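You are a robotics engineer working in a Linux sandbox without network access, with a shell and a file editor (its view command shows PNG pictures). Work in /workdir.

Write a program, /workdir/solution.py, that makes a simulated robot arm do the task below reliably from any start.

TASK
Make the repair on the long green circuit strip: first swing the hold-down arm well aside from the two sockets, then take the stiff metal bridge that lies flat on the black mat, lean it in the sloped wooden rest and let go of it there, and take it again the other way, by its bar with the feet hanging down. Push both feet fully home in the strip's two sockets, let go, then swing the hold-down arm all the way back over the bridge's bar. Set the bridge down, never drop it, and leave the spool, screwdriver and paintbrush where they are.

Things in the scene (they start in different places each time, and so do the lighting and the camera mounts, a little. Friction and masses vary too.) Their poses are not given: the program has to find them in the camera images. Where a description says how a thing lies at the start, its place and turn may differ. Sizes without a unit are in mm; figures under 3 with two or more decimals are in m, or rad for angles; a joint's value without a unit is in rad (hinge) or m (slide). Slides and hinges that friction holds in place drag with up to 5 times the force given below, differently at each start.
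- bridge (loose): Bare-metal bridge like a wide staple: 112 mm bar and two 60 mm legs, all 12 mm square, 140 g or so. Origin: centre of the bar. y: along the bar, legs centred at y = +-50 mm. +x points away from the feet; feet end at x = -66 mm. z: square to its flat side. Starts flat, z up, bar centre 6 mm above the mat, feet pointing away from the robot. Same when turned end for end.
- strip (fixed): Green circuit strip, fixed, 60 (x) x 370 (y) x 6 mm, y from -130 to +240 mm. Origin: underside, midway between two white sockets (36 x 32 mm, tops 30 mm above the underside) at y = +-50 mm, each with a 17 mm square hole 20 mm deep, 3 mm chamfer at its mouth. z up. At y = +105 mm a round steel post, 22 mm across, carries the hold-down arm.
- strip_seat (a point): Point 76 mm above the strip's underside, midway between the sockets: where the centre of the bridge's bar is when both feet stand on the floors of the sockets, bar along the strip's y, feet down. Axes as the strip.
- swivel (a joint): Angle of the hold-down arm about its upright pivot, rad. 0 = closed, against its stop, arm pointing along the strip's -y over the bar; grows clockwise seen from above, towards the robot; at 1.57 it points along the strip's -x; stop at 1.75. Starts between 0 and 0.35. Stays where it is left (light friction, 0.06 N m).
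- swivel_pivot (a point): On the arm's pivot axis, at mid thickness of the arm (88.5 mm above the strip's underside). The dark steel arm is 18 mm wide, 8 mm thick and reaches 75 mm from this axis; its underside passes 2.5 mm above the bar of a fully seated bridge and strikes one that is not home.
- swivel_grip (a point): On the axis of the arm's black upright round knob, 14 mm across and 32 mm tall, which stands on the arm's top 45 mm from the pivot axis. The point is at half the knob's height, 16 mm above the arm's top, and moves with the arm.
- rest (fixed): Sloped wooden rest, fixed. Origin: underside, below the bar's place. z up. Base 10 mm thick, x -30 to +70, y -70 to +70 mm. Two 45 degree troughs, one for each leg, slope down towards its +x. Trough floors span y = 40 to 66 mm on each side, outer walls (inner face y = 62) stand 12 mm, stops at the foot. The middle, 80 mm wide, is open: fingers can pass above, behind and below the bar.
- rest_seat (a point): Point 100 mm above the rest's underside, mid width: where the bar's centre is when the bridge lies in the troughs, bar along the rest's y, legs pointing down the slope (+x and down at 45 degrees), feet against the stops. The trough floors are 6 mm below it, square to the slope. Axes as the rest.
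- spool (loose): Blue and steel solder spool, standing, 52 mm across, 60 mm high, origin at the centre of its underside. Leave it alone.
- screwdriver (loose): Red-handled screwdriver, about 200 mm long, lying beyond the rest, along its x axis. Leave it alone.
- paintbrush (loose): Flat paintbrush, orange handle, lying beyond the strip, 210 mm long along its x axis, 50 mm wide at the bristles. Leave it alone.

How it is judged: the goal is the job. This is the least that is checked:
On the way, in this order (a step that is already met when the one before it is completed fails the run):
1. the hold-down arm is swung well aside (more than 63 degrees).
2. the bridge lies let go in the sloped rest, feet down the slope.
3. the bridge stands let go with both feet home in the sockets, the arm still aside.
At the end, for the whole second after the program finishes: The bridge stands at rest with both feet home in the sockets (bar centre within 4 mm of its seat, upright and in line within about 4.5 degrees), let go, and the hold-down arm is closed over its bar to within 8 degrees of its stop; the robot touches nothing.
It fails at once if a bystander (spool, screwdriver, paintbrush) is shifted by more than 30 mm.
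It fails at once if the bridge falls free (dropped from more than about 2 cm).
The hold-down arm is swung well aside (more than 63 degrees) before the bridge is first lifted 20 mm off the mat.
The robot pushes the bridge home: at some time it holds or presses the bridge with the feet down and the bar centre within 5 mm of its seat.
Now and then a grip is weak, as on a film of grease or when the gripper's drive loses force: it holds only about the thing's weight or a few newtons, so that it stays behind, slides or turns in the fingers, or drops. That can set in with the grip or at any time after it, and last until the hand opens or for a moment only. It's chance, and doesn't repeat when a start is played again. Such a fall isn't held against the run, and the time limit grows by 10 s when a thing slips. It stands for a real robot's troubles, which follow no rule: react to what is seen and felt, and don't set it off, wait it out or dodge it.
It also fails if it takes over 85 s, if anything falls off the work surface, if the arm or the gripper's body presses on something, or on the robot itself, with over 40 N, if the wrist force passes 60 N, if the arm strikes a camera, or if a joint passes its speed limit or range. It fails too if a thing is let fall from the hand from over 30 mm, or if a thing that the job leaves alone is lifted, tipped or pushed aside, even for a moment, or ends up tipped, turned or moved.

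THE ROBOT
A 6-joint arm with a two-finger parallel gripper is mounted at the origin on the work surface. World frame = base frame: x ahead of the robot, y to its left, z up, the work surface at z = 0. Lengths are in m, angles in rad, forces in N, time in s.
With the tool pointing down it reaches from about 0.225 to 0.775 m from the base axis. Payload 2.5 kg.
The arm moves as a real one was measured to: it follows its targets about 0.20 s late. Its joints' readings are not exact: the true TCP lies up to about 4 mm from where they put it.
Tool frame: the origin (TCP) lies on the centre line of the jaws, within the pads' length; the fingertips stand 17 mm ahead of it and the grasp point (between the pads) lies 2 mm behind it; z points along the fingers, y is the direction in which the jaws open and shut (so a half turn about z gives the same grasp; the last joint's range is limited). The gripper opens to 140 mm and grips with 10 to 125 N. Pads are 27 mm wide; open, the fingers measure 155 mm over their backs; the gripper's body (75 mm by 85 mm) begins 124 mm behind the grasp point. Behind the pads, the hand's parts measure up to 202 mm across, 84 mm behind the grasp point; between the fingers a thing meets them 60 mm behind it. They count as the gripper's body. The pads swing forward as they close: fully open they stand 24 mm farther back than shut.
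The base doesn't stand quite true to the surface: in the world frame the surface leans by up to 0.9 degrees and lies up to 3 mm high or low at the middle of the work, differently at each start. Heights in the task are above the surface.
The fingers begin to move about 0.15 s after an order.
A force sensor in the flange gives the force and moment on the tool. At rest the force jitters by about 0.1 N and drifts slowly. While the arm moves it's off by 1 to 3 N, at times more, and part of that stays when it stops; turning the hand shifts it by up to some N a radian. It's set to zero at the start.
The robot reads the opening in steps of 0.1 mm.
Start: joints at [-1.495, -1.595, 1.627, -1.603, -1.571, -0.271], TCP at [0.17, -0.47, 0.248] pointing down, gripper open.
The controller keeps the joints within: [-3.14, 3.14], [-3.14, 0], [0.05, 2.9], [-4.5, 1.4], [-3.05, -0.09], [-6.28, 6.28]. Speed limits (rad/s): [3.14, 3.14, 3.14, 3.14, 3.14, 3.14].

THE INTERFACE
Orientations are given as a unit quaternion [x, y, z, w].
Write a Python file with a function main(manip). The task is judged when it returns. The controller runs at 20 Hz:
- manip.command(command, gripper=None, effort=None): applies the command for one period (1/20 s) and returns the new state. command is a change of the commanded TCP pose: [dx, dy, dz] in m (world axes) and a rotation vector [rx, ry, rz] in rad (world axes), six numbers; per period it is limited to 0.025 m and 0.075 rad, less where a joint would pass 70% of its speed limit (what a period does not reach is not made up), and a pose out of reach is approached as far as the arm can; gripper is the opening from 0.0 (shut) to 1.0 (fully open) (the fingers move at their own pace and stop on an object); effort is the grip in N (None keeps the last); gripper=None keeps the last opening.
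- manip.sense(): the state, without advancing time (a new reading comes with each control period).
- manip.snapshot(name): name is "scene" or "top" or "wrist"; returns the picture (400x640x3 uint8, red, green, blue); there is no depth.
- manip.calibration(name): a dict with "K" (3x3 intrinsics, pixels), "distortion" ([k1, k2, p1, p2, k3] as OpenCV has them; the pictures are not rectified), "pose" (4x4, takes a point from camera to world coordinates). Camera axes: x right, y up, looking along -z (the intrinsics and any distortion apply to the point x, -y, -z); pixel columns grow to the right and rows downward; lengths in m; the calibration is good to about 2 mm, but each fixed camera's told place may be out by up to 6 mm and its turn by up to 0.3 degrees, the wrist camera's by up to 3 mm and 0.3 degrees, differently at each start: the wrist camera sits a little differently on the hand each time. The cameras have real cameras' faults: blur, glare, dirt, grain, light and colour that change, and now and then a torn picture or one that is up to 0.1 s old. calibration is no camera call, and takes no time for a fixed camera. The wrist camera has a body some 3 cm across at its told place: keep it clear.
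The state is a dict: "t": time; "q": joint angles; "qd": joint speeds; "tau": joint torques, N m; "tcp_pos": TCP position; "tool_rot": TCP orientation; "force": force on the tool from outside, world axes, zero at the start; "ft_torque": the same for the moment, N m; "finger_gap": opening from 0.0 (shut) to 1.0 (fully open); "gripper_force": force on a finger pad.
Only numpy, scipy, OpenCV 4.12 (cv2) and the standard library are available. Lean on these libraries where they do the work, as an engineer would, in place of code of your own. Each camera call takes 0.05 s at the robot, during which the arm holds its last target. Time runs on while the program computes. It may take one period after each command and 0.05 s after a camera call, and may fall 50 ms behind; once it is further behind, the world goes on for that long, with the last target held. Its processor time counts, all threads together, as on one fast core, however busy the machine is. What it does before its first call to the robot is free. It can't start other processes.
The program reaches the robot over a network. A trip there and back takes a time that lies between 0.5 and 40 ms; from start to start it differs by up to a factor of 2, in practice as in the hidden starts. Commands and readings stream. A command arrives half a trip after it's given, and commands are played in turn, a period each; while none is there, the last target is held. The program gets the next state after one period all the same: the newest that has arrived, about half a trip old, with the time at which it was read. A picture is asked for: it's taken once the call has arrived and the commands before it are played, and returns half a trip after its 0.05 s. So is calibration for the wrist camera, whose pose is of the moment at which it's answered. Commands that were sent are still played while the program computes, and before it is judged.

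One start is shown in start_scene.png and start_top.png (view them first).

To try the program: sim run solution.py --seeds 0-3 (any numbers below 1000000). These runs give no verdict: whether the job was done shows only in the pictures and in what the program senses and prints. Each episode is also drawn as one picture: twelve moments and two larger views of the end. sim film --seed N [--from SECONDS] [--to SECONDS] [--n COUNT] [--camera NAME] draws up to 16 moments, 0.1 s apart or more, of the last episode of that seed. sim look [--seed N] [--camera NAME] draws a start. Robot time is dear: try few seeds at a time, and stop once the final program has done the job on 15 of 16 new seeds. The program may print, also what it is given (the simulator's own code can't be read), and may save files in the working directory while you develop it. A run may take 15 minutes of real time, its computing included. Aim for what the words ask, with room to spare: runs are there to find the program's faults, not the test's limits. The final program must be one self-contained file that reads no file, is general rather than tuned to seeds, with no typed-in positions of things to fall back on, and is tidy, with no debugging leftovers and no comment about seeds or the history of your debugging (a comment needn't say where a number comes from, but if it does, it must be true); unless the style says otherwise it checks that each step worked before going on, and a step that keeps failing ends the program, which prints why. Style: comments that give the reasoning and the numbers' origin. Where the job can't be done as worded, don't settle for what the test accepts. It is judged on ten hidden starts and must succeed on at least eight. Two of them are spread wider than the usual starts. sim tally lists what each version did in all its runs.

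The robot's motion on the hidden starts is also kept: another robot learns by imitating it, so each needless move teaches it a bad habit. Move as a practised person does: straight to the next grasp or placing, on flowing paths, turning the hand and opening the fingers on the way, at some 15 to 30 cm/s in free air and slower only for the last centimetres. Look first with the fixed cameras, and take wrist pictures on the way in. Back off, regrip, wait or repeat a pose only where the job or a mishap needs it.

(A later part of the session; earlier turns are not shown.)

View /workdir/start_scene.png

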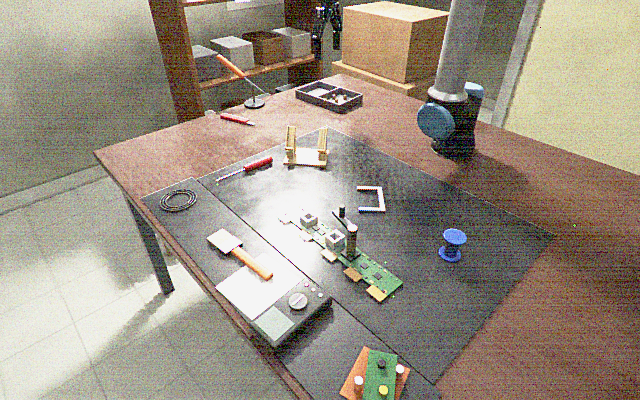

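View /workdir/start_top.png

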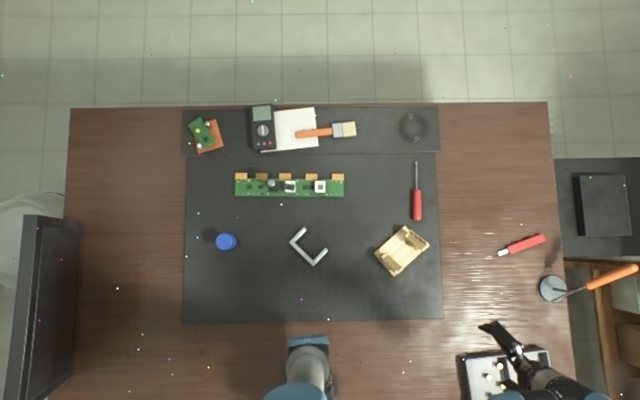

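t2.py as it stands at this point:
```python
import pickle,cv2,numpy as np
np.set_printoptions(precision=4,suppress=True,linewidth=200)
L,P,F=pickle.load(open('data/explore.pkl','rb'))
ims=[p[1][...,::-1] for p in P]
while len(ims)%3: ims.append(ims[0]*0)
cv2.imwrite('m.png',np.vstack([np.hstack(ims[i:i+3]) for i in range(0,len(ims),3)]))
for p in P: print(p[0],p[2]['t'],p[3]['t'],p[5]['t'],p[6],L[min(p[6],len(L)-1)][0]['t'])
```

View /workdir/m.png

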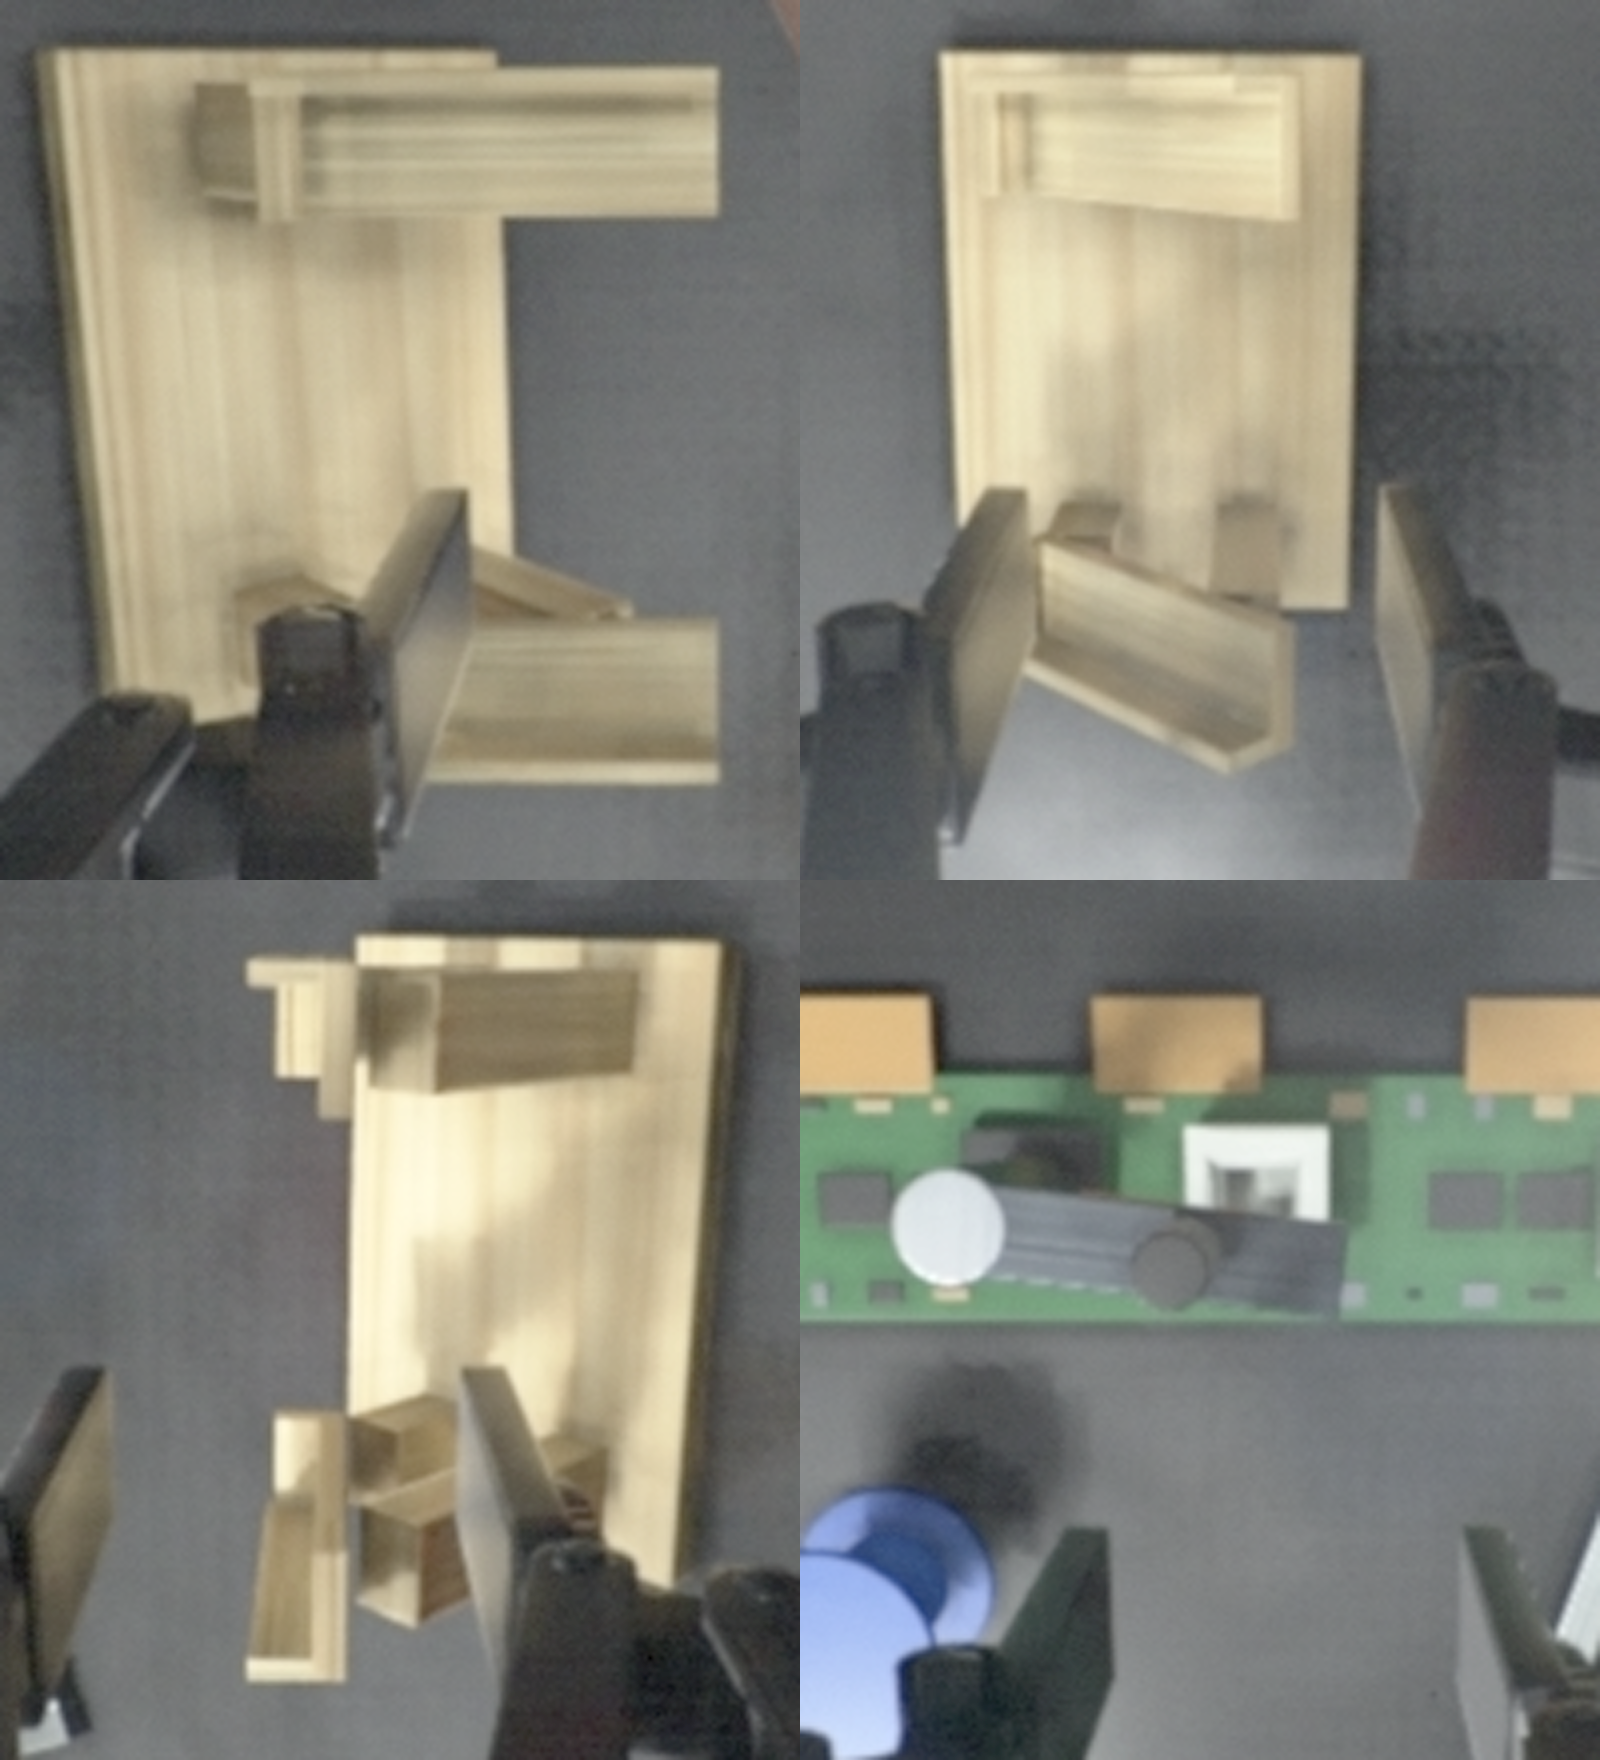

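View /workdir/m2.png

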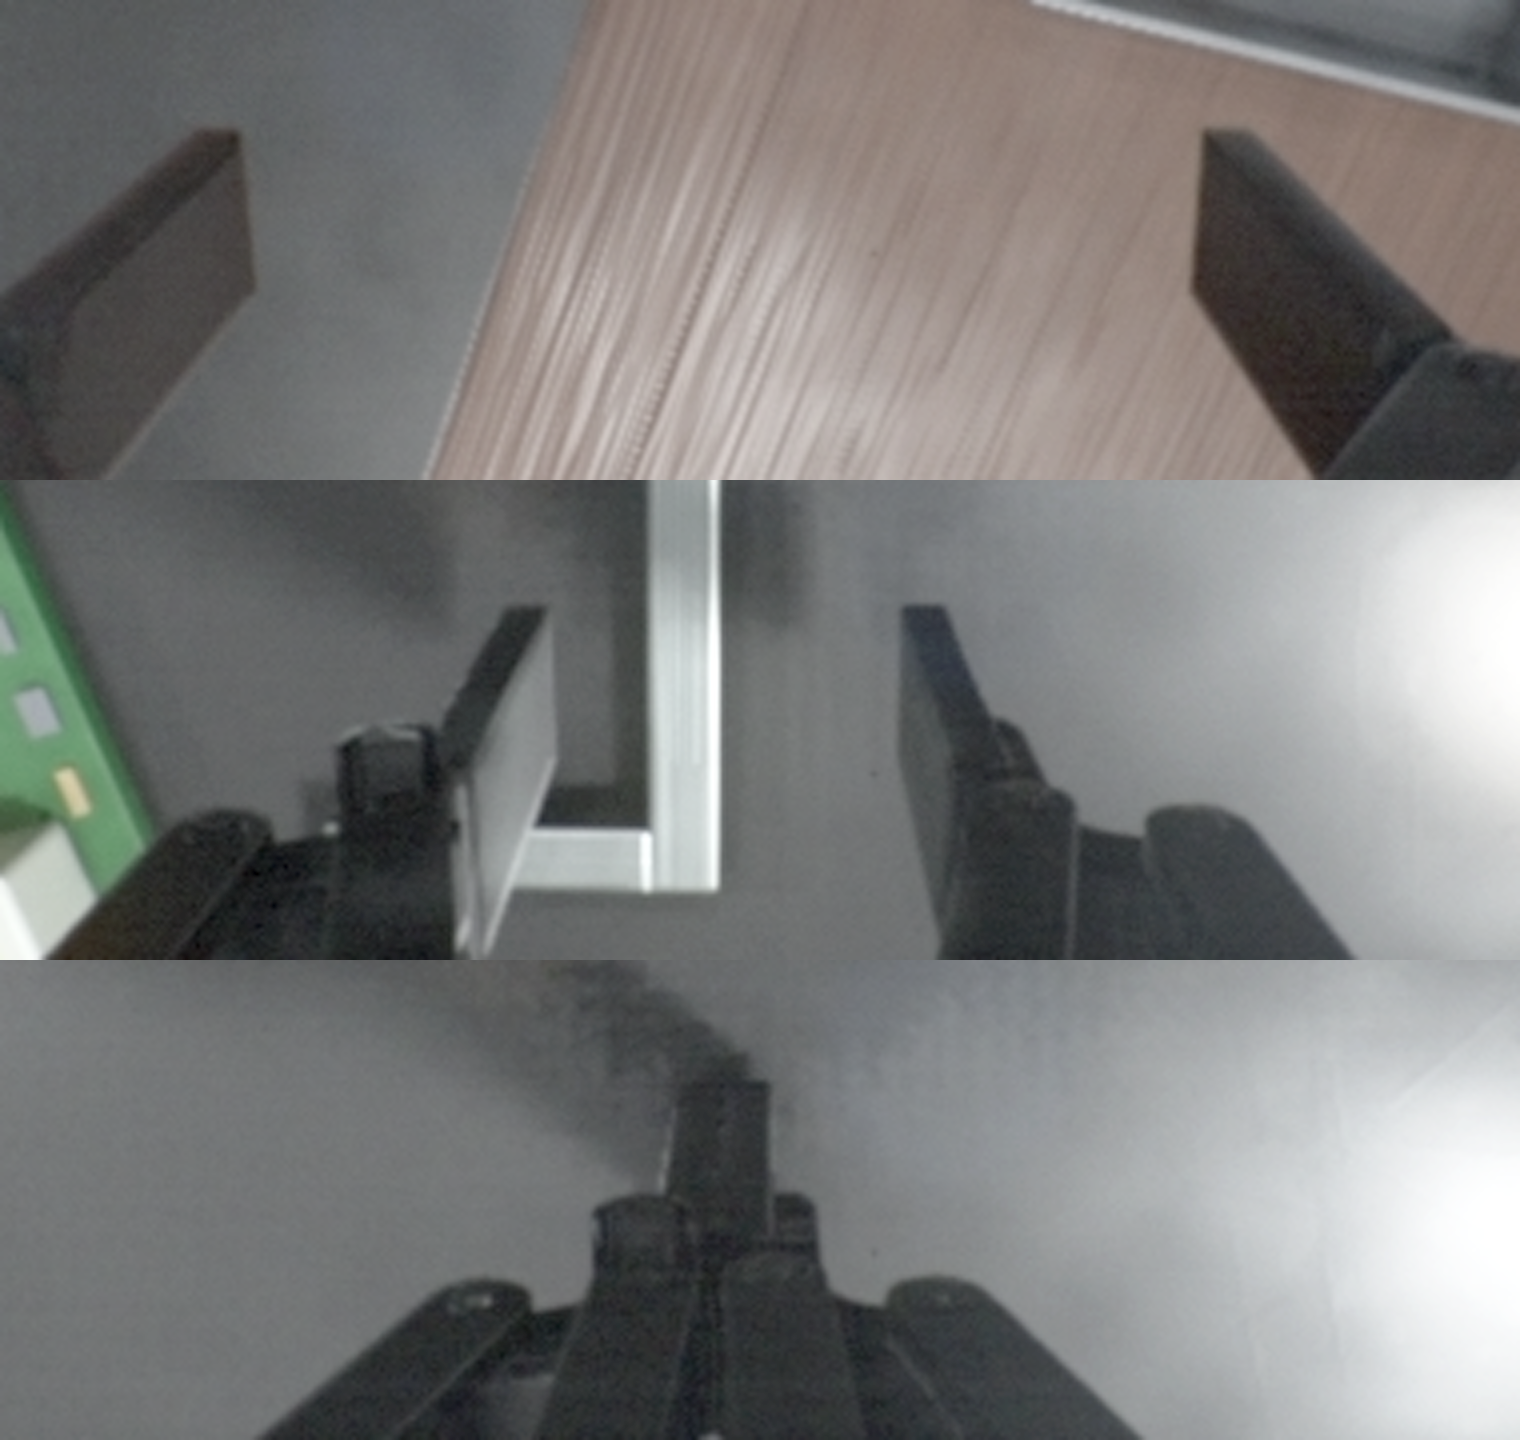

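```bash
cd /workdir; cat > part1.py <<'E'
import itertools

import cv2
import numpy as np
from scipy.spatial.transform import Rotation

cv2.setNumThreads(1)  # processor time is charged for all threads together

MM = 1e-3
UP = np.array([0.0, 0.0, 1.0])


# ---------------------------------------------------------------- geometry

def frame(position=(0, 0, 0), rotvec=(0, 0, 0)):
    pose = np.eye(4)
    pose[:3, :3] = Rotation.from_rotvec(rotvec).as_matrix()
    pose[:3, 3] = position
    return pose


def apply(pose, points):
    return np.asarray(points) @ pose[:3, :3].T + pose[:3, 3]


def nudged(pose, step):
    """The pose shifted by step[:3] and turned about its own origin by step[3:], in outer axes."""
    out = frame(pose[:3, 3] + step[:3], step[3:6])
    out[:3, :3] = out[:3, :3] @ pose[:3, :3]
    return out


def difference(pose, base):
    """The step for which nudged(base, step) is pose."""
    turn = Rotation.from_matrix(pose[:3, :3] @ base[:3, :3].T).as_rotvec()
    return np.r_[pose[:3, 3] - base[:3, 3], turn]


def box(x, y, z, within=np.eye(4)):
    """A box from its three ranges in mm, as the matrix that maps the cube [-1, 1]^3 onto it."""
    ranges = np.sort([x, y, z]) * MM
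    return within @ frame(ranges.mean(1)) @ np.diag(np.r_[np.ptp(ranges, axis=1) / 2, 1])


def in_cubes(boxes, points):
    """Points in the unit-cube coordinates of each box: (boxes, points, 3)."""
    inverse = np.linalg.inv(boxes)
    return points @ inverse[:, :3, :3].transpose(0, 2, 1) + inverse[:, None, :3, 3]


def inside(boxes, points):
    return (np.abs(in_cubes(boxes, points)).max(2) < 1).any(0)


def hidden(boxes, points, eye):
    """Which points have a box between them and the eye (slab test)."""
    start = in_cubes(boxes, points)
    ray = in_cubes(boxes, eye[None]) - start + 1e-12
    a, b = (-1 - start) / ray, (1 - start) / ray
    enter, leave = np.minimum(a, b).max(2), np.maximum(a, b).min(2)
    return ((leave > np.maximum(enter, 0)) & (enter < 1)).any(0)


class Shape:
    """A thing made of boxes, with points spaced along its outer edges.

    `fillers` only hide edges: they stand for parts whose own outline is not known well.
    """

    def __init__(self, boxes, spacing, fillers=()):
        self.boxes = np.array(list(boxes) + list(fillers))
        rows = []
        for b, axis, s, t in itertools.product(boxes, range(3), (-1, 1), (-1, 1)):
            along, side1, side2 = b[:3, axis], s * b[:3, axis - 1], t * b[:3, axis - 2]
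            count = int(np.ceil(2 * np.linalg.norm(along) / spacing))
            units = [v / np.linalg.norm(v) for v in (along, side1, side2)]
            for u in (np.arange(count) * 2 + 1) / count - 1:
                rows.append([b[:3, 3] + side1 + side2 + u * along] + units)
        points, tangents, face1, face2 = np.array(rows).transpose(1, 0, 2)
        # Where another box continues or covers either face there is no edge to see.
        skew = 0.2 * MM * (face1 - face2)
        real = ~inside(self.boxes, points + skew) & ~inside(self.boxes, points - skew)
        self.points, self.tangents = points[real], tangents[real]
        self.faces = np.stack([face1[real], face2[real]])


# Sizes are the task's, except where a comment says they were measured in wrist pictures.
BRIDGE = Shape([box((-6, 6), (-56, 56), (-6, 6))]
               + [box((-66, -6), (44 * s, 56 * s), (-6, 6)) for s in (-1, 1)], 4 * MM)

# Each socket is four walls round the chamfer's 23 mm mouth. The tabs along the strip's far edge
# and the post's foot were measured in wrist pictures.
STRIP = Shape(
    [box((-30, 30), (-130, 240), (0, 6))]
    + [box((11.5 * s, 18 * s), (y - 16, y + 16), (6, 30)) for y in (-50, 50) for s in (-1, 1)]
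    + [box((-11.5, 11.5), (y + 11.5 * s, y + 16 * s), (6, 30)) for y in (-50, 50) for s in (-1, 1)],
    6 * MM,
    fillers=[box((-11.6, 11.6), (y - 11.6, y + 11.6), (6, 27)) for y in (-50, 50)]
    + [box((24, 50), (y - 22, y + 22), (0, 8)) for y in (-110, -20, 70, 150, 220)]
    + [box((-11, 11), (94, 116), (6, 100)), box((-18, 18), (87, 123), (6, 12))])
STRIP_SEAT = frame((0, 0, 76 * MM), (0, -np.pi / 2, 0))  # the seated bridge in the strip's frame

# The hold-down arm, about its pivot, lying along -y as when closed.
SWIVEL = Shape([box((-9, 9), (-75, -12), (-4, 4))], 4 * MM,
               fillers=[box((-7, 7), (-52, -38), (4, 36)), box((-11, 11), (-13, 11), (-4, 12))])

# The seated bridge in the rest's frame; the troughs are laid out in it. Their upper end, the
# boards' thickness, the stops' height and the pillars were measured in wrist pictures.
REST_SEAT = frame((0, 0, 100 * MM), (0, np.pi / 4, 0)) @ frame(rotvec=(0, 0, np.pi))
REST = Shape(
    [box((-30, 70), (-70, 70), (0, 10))]
    + [box(x, (y[0] * s, y[1] * s), z, REST_SEAT) for s in (-1, 1) for x, y, z in (
        ((-72, 10), (40, 66), (-12, -6)), ((-72, 10), (62, 66), (-6, 6)),
        ((-72, -66), (40, 62), (-6, 4)))],
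    6 * MM,
    fillers=[box(x, (43 * s, 63 * s), (10, top)) for s in (-1, 1)
             for x, top in (((-12, 6), 78), ((30, 48), 40))])


def fingertip(gap):
    """How far the fingertips stand ahead of the TCP.

    The pads swing on links about 100 mm long that lean 3 degrees inwards when shut: this gives
    the stated 17 mm when shut and 24 mm less at the full 140 mm.
    """
    return 17 * MM - 0.1 * (1 - np.sqrt(1 - (gap / 0.2 - 0.052) ** 2))


def finger_boxes(gap):
    """Pads (7.5 mm thick, 65 mm long in wrist pictures) and a hull of the links, in the tool frame."""
    y, z = gap / 2 / MM, fingertip(gap) / MM
    pads = [box((-13.5, 13.5), (y * s, (y + 7.5) * s), (z - 65, z)) for s in (-1, 1)]
    links = [box((-20, 20), (inner * s, (y + 50) * s), (-190, z - back)) for s in (-1, 1)
             for inner, back in ((y - 1, 45), (y / 2, 90))]
    return pads, links


# ---------------------------------------------------------------- vision

CAMERA_AXES = np.diag([1.0, -1.0, -1.0, 1.0])  # between the robot's camera axes and OpenCV's


class View:
    """A picture with its camera. `velocity` is the camera's twist, `blockers` boxes in the way."""

    def __init__(self, picture, calibration, pose, blockers=(), velocity=np.zeros(6)):
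        self.K, self.distortion = calibration["K"], calibration["distortion"]
        self.pose, self.blockers, self.velocity = pose, list(blockers), velocity
        self.picture = cv2.GaussianBlur(picture.astype(np.float32), (0, 0), 0.7)

    def project(self, points):
        """Pixels, and their derivatives by the points' positions."""
        to_camera = np.linalg.inv(self.pose @ CAMERA_AXES)
        pixels, jacobian = cv2.projectPoints(apply(to_camera, points), np.zeros(3), np.zeros(3),
                                             self.K, self.distortion)
        return pixels[:, 0], jacobian[:, 3:6].reshape(-1, 2, 3) @ to_camera[:3, :3]

    def sample(self, pixels):
        grid = pixels.reshape(len(pixels), -1, 2).astype(np.float32)
        colours = cv2.remap(self.picture, grid, None, cv2.INTER_LINEAR, borderMode=cv2.BORDER_REPLICATE)
        return colours.reshape(pixels.shape[:-1] + (3,))

    def visible(self, shape, pose, blockers=()):
        """Indices of the shape's edge points that this view can see."""
        eye = self.pose[:3, 3]
        points = apply(pose, shape.points)
        rays = eye - points
        rays /= np.linalg.norm(rays, axis=1, keepdims=True)
        facing = (shape.faces @ pose[:3, :3].T * rays).sum(2).max(0) > 0.05
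        local = apply(np.linalg.inv(self.pose), points)
        half_picture = (np.array(self.picture.shape[1::-1]) / 2 - 6) / self.K[0, 0]
        in_picture = (np.abs(local[:, :2]) < -local[:, 2:] * half_picture).all(1)
        index = np.flatnonzero(facing & in_picture)
        boxes = np.array([*(pose @ shape.boxes), *self.blockers, *blockers])
        outset = 0.2 * MM * shape.faces[:, index].sum(0) @ pose[:3, :3].T
        return index[~hidden(boxes, points[index] + outset, eye)]

    def edges(self, shape, pose, index):
        """Pixels of edge points, the edges' normals there, and px across the edge per pose step."""
        points = apply(pose, shape.points[index])
        pixels, jacobian = self.project(points)
        along = np.einsum("nij,nj->ni", jacobian, shape.tangents[index] @ pose[:3, :3].T)
        normals = along[:, ::-1] * (1, -1) / (np.linalg.norm(along, axis=1, keepdims=True) + 1e-9)
        shift = np.einsum("ni,nij->nj", normals, jacobian)
        return pixels, normals, np.hstack([shift, np.cross(points - pose[:3, 3], shift)])

    def profiles(self, pixels, normals, reach):
        """Colour change across each edge at offsets -reach..reach px, in steps of half a pixel.

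        Returns the offsets, the change's strength and its sign in brightness. Averaging over
        5 px along the edge holds down grain and dirt.
        """
        across = np.arange(-2 * reach - 1, 2 * reach + 2) / 2
        tangents = normals[:, ::-1] * (1, -1)
        lines = pixels[:, None] + across[:, None] * normals[:, None]
        colours = sum(self.sample(lines + k * tangents[:, None]) for k in (-1.7, 0, 1.7)) / 3
        change = colours[:, 2:] - colours[:, :-2]
        return across[1:-1], np.sqrt((change ** 2).mean(2)), np.sign(change.sum(2))


def edge_merit(strength):
    """0..1: saturates, so that a few glaring edges cannot outvote a whole outline."""
    return strength / (strength + 8.0)


def best_step(view, shape, pose, steps, blockers=()):
    """Of the given small pose steps, how well each lays the shape's edges on the picture's."""
    index = view.visible(shape, pose, blockers)
    if len(index) < 10:
        return np.zeros(len(steps))
    index = index[::len(index) // 120 + 1]
    pixels, normals, jacobian = view.edges(shape, pose, index)
    offsets = (steps @ jacobian.T).astype(np.float32)
    reach = int(np.abs(offsets).max()) + 2
    merit = edge_merit(view.profiles(pixels, normals, reach)[1])
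    return merit[np.arange(len(index)), (2 * (offsets + reach) + 0.5).astype(int)].mean(1)


def planar_steps(shift, shift_step, turn, turn_step):
    xy = np.arange(-round(shift / shift_step), round(shift / shift_step) + 1) * shift_step
    yaw = np.arange(-round(turn / turn_step), round(turn / turn_step) + 1) * turn_step
    return np.stack(np.meshgrid(xy, xy, 0, 0, 0, yaw), -1).reshape(-1, 6)


def fit_edges(view, shape, prior, covariance, start, blockers=(), widths=(4, 3, 2, 1.5, 1, 1)):
    """Gauss-Newton fit of a shape's edges to a picture, under a Gaussian prior on its pose.

    Returns the pose, its covariance and the share of visible edge points that lie on an edge.
    A seventh unknown takes up the bloom that shifts every edge towards its dark side.
    """
    pose, bloom = start, 0.0
    index = view.visible(shape, pose, blockers)
    if len(index) < 15:
        return prior, covariance, 0.0
    prior_weight = np.zeros((7, 7))
    prior_weight[:6, :6], prior_weight[6, 6] = np.linalg.inv(covariance), 1 / 0.3 ** 2
    rows = np.arange(len(index))
    for width in widths:
        pixels, normals, jacobian = view.edges(shape, pose, index)
        offsets, strength, sign = view.profiles(pixels, normals, int(2 * width) + 1)
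        left, middle, right = strength[:, :-2], strength[:, 1:-1], strength[:, 2:]
        peaks = edge_merit(middle) * (middle >= left) * (middle > right)
        k = (peaks * np.exp(-0.5 * (offsets[1:-1] / (1.5 * width)) ** 2)).argmax(1)
        left, middle, right = left[rows, k], middle[rows, k], right[rows, k]
        vertex = np.clip(0.5 * (left - right) / (left - 2 * middle + right - 1e-6), -0.5, 0.5)
        error = offsets[k + 1] + vertex / 2
        jacobian = np.c_[jacobian, sign[rows, k + 1]]
        error -= bloom * jacobian[:, 6]
        pull = prior_weight @ np.r_[difference(pose, prior), bloom]
        step = np.zeros(7)
        for _ in range(4):  # reweighting: edges that disagree with the rest lose their say
            residual = error - jacobian @ step
            weight = peaks[rows, k] ** 2 / (1 + (residual / (0.6 * width)) ** 2) ** 2 / 0.6 ** 2
            normal = jacobian.T * weight @ jacobian + prior_weight
            step = np.linalg.solve(normal, jacobian.T @ (weight * error) - pull)
        pose, bloom = nudged(pose, step), bloom + step[6]
    support = np.mean((np.abs(residual) < 1) & (peaks[rows, k] > 0.3))
    return pose, np.linalg.inv(normal)[:6, :6], support


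def spread(xy, z, tilt, yaw):
    """Pose covariance from standard deviations in mm and degrees."""
    return np.diag(np.r_[np.array([xy, xy, z]) * MM, np.radians([tilt, tilt, yaw])] ** 2)
E
cat > dbg.py <<'E'
import numpy as np,cv2
def overlay(view,items,f=3,crop=None,size=(220,220)):
    im=(255*(np.clip(view.picture,0,255)/255)**.8).astype(np.uint8)[...,::-1]
    im=cv2.resize(im,None,fx=f,fy=f,interpolation=cv2.INTER_CUBIC); al=[]
    for sh,pose in items:
        ix=view.visible(sh,pose)
        if len(ix)==0: continue
        px=view.edges(sh,pose,ix)[0]; al.append(px)
        for p in px: cv2.circle(im,tuple(((p+.5)*f*16-8).astype(int)),16,(0,0,255),-1,cv2.LINE_AA,4)
    if size:
        c=(al[0].min(0)+al[0].max(0))/2 if al else np.array([320,200])
        x=int(np.clip(c[0]-size[0]/2,0,640-size[0]));y=int(np.clip(c[1]-size[1]/2,0,400-size[1]))
        im=im[y*f:(y+size[1])*f,x*f:(x+size[0])*f]
    return im
def sheet(ims,n,name='m.png'):
    ims=list(ims)
    while len(ims)%n: ims.append(ims[0]*0)
    cv2.imwrite(name,np.vstack([np.hstack(ims[i:i+n]) for i in range(0,len(ims),n)]))
E
cat > t4.py <<'E'
from part1 import *
from dbg import *
import pickle,time
np.set_printoptions(precision=2,suppress=True,linewidth=200)
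L,P,F=pickle.load(open('data/explore.pkl','rb'))
def tp(s): return frame(s['tcp_pos'],Rotation.from_quat(s['tool_rot']).as_rotvec())
cal=P[0][4]; mount=np.linalg.inv(tp(P[0][3]))@cal['pose']
print([(round(s['tcp_pos'][2]*1e3,2),round(s['force'][2],1)) for s,*_ in L[355:378]])
ims=[]
for i in (0,1,2,7,9,10,11,14):
    pads,links=finger_boxes(P[i][3]['finger_gap']*.14); sh=Shape(pads,3*MM,links)
    v=View(P[i][1],cal,mount)
    st=np.stack(np.meshgrid(*[np.arange(-4,4.1,1)*MM]*3,0,0,0),-1).reshape(-1,6)
    s0=nudged(np.eye(4),st[best_step(v,sh,np.eye(4),st).argmax()])
    p,C,su=fit_edges(v,sh,np.eye(4),spread(2,2,.2,.2),s0,widths=(2,1.5,1,1))
    print('hand',i,difference(p,np.eye(4))*1e3,np.sqrt(np.diag(C))*1e3,su)
    if i==0: m2=np.linalg.inv(p)@mount
    if i in(0,9): ims.append(overlay(v,[(sh,p)],size=(300,220),f=3))
sheet(ims,1,'m2.png')
d=np.radians
init={'strip':(STRIP,frame((.592,.185,0),(0,0,d(10.6)))),'bridge':(BRIDGE,frame((.462,.085,.006),(0,0,d(173.5)))),'rest':(REST,frame((.485,-.264,0),(0,0,d(51.8))))}
ims=[]
for i,(tag,im,s0,s1,k,s2,n) in enumerate(P):
  for t in ([tag.replace('mv','')]+(['bridge'] if i in (5,6) else [])):
    if t not in init: continue
    T=tp(s1); pads,links=finger_boxes(s1['finger_gap']*.14)
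    t0=time.process_time()
    v=View(im,cal,T@m2,T@np.array(pads+links)); sh,p0=init[t]
    st=planar_steps(.014,.002,d(3),d(1.5)); sc=best_step(v,sh,p0,st)
    p,C,su=fit_edges(v,sh,p0,spread(6,5,.5,2),nudged(p0,st[sc.argmax()]))
    print(i,t,difference(p,p0)*1e3,np.sqrt(np.diag(C))*1e3,'%.2f %.2f'%(su,sc.max()),'%.3f'%(time.process_time()-t0),(s1['tcp_pos']-s0['tcp_pos'])*1e3,s1['t']-s0['t'])
    if i in(2,7,9,12,13,14): ims.append(overlay(v,[(sh,p)],size=(400 if 0 else 220,300),f=3))
sheet(ims,3)
E
python3 t4.py
```

View /workdir/m.png

View /workdir/m2.png

```text
[(np.float64(23.0), np.float64(0.4)), (np.float64(22.88), np.float64(0.4)), (np.float64(22.77), np.float64(0.3)), (np.float64(22.65), np.float64(0.4)), (np.float64(22.53), np.float64(0.5)), (np.float64(22.41), np.float64(0.4)), (np.float64(22.29), np.float64(0.4)), (np.float64(22.16), np.float64(0.4)), (np.float64(22.04), np.float64(0.5)), (np.float64(21.93), np.float64(0.1)), (np.float64(21.8), np.float64(0.4)), (np.float64(21.7), np.float64(2.8)), (np.float64(21.66), np.float64(6.7)), (np.float64(21.63), np.float64(9.5)), (np.float64(21.74), np.float64(1.4)), (np.float64(22.02), np.float64(0.3)), (np.float64(22.36), np.float64(0.1)), (np.float64(22.63), np.float64(-0.0)), (np.float64(22.81), np.float64(0.1)), (np.float64(22.93), np.float64(-0.2)), (np.float64(23.01), np.float64(-0.2)), (np.float64(23.05), np.float64(-0.2)), (np.float64(23.08), np.float64(-0.3))]
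hand 0 [-3.07 -0.03 -0.03  0.15  0.15 -0.26] [0.26 0.21 1.97 3.38 3.41 2.85] 0.4270833333333333
hand 1 [-1.45 -1.54  0.04  0.07  0.12 -0.24] [0.39 0.16 1.95 3.39 3.47 3.39] 0.4117647058823529
hand 2 [-2.6  -1.8  -0.03 -0.27 -0.22 -0.45] [0.29 0.14 1.91 3.36 3.47 3.45] 0.6296296296296297
hand 7 [-2.86 -1.6  -0.01 -0.63  0.1   0.11] [0.28 0.12 1.99 3.37 3.47 3.41] 0.38823529411764707
hand 9 [-2.46 -1.72  0.47  0.84 -0.27  0.97] [0.25 0.1  1.68 2.89 3.47 3.27] 0.8554216867469879
hand 10 [ 0.36 -2.29  0.   -0.03  0.01 -0.09] [1.71 0.25 2.   3.47 3.49 3.49] 0.6666666666666666
hand 11 [-2.41 -1.04  0.37  0.57  0.11  0.29] [0.31 0.14 0.83 3.31 3.46 3.4 ] 0.5662650602409639
hand 14 [-2.02 -2.13  0.28 -0.24 -0.21 -0.22] [0.25 0.1  1.74 3.12 3.45 3.35] 0.7647058823529411
1 strip [  6.16  -2.41   2.42   1.56   0.31 -17.87] [0.37 0.41 2.12 8.08 8.48 3.5 ] 0.41 0.36 0.014 [0.04 0.07 0.01] 0.09160000000000057
2 strip [ 6.88 -1.99  0.47 -0.19  2.93 -2.27] [0.25 0.31 1.53 8.15 8.09 3.08] 0.53 0.35 0.024 [ 0.01  0.01 -0.11] 0.10000000000000053
3 strip [ 7.81 -7.7   4.36  3.56  1.47 -1.91] [0.25 0.35 1.45 7.9  8.11 2.93] 0.48 0.33 0.026 [ 1.55 -8.05  0.01] 0.09170000000000034
4 strip [  7.28 -10.02   5.8    3.6   -1.22 -13.5 ] [0.33 0.33 0.85 7.23 8.28 3.04] 0.32 0.32 0.028 [ 1.72 -9.03 -0.01] 0.09169999999999945
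5 strip [ 4.03 15.89 -2.19 -2.18  0.2  35.28] [0.34 0.55 1.78 8.35 8.34 2.83] 0.49 0.35 0.032 [  2.01 -10.6   -0.01] 0.09999999999999964
5 bridge [-14.   -13.76   6.43   0.35  -0.58 -10.67] [ 1.01  0.9   2.62  8.68  8.72 17.08] 0.25 0.25 0.023 [  2.01 -10.6   -0.01] 0.09999999999999964
6 strip [ 6.31 -3.71  2.09 -1.5   1.53 -3.54] [0.33 0.75 1.77 7.33 8.44 3.07] 0.46 0.36 0.032 [ 0.02 -0.06  0.01] 0.09999999999999964
6 bridge [ -4.87  -8.22   3.69  -0.25  -0.43 -17.58] [ 0.91  0.69  2.66  8.66  8.69 11.41] 0.28 0.24 0.023 [ 0.02 -0.06  0.01] 0.09999999999999964
7 strip [ 4.85  0.78 -5.01 -2.1   5.31 -4.65] [0.24 0.36 1.44 8.   7.41 2.3 ] 0.57 0.34 0.025 [-0.02  0.02 -0.  ] 0.09169999999999945
8 bridge [-14.38  -4.34  -1.25   0.02   0.01  -2.81] [ 0.6   1.86  4.7   8.72  8.72 24.47] 0.06 0.14 0.025 [-0.02 -0.04 -0.01] 0.09999999999999964
9 bridge [  9.99  -7.59   4.27   0.18   0.09 -38.36] [ 1.33  0.89  3.6   8.65  8.68 15.17] 0.18 0.18 0.024 [ 0.  -0.  -0.1] 0.09170000000000122
11 rest [-1.7  12.82  0.08 -3.81  3.23 39.03] [1.21 0.64 1.18 7.28 6.94 9.65] 0.11 0.17 0.039 [ 0.1  -0.11  0.02] 0.09999999999999787
12 rest [-13.97 -15.32   3.32   0.65   2.59  -1.02] [0.52 0.61 0.54 7.46 3.11 5.8 ] 0.12 0.15 0.032 [-0.01 -0.03 -0.03] 0.09169999999999945
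13 rest [  7.95  -8.43   0.72  -0.66   3.6  -15.77] [0.72 0.59 1.08 6.9  7.05 9.36] 0.17 0.15 0.038 [ 0.   -0.    0.02] 0.10000000000000142
14 rest [12.67 11.21  0.78 -0.98  2.04 -9.48] [0.43 0.51 0.53 4.26 5.5  7.41] 0.22 0.24 0.038 [-0.   -0.03 -0.  ] 0.09169999999999945
/workdir/part1.py:76: RuntimeWarning: invalid value encountered in divide
  units = [v / np.linalg.norm(v) for v in (along, side1, side2)]
```

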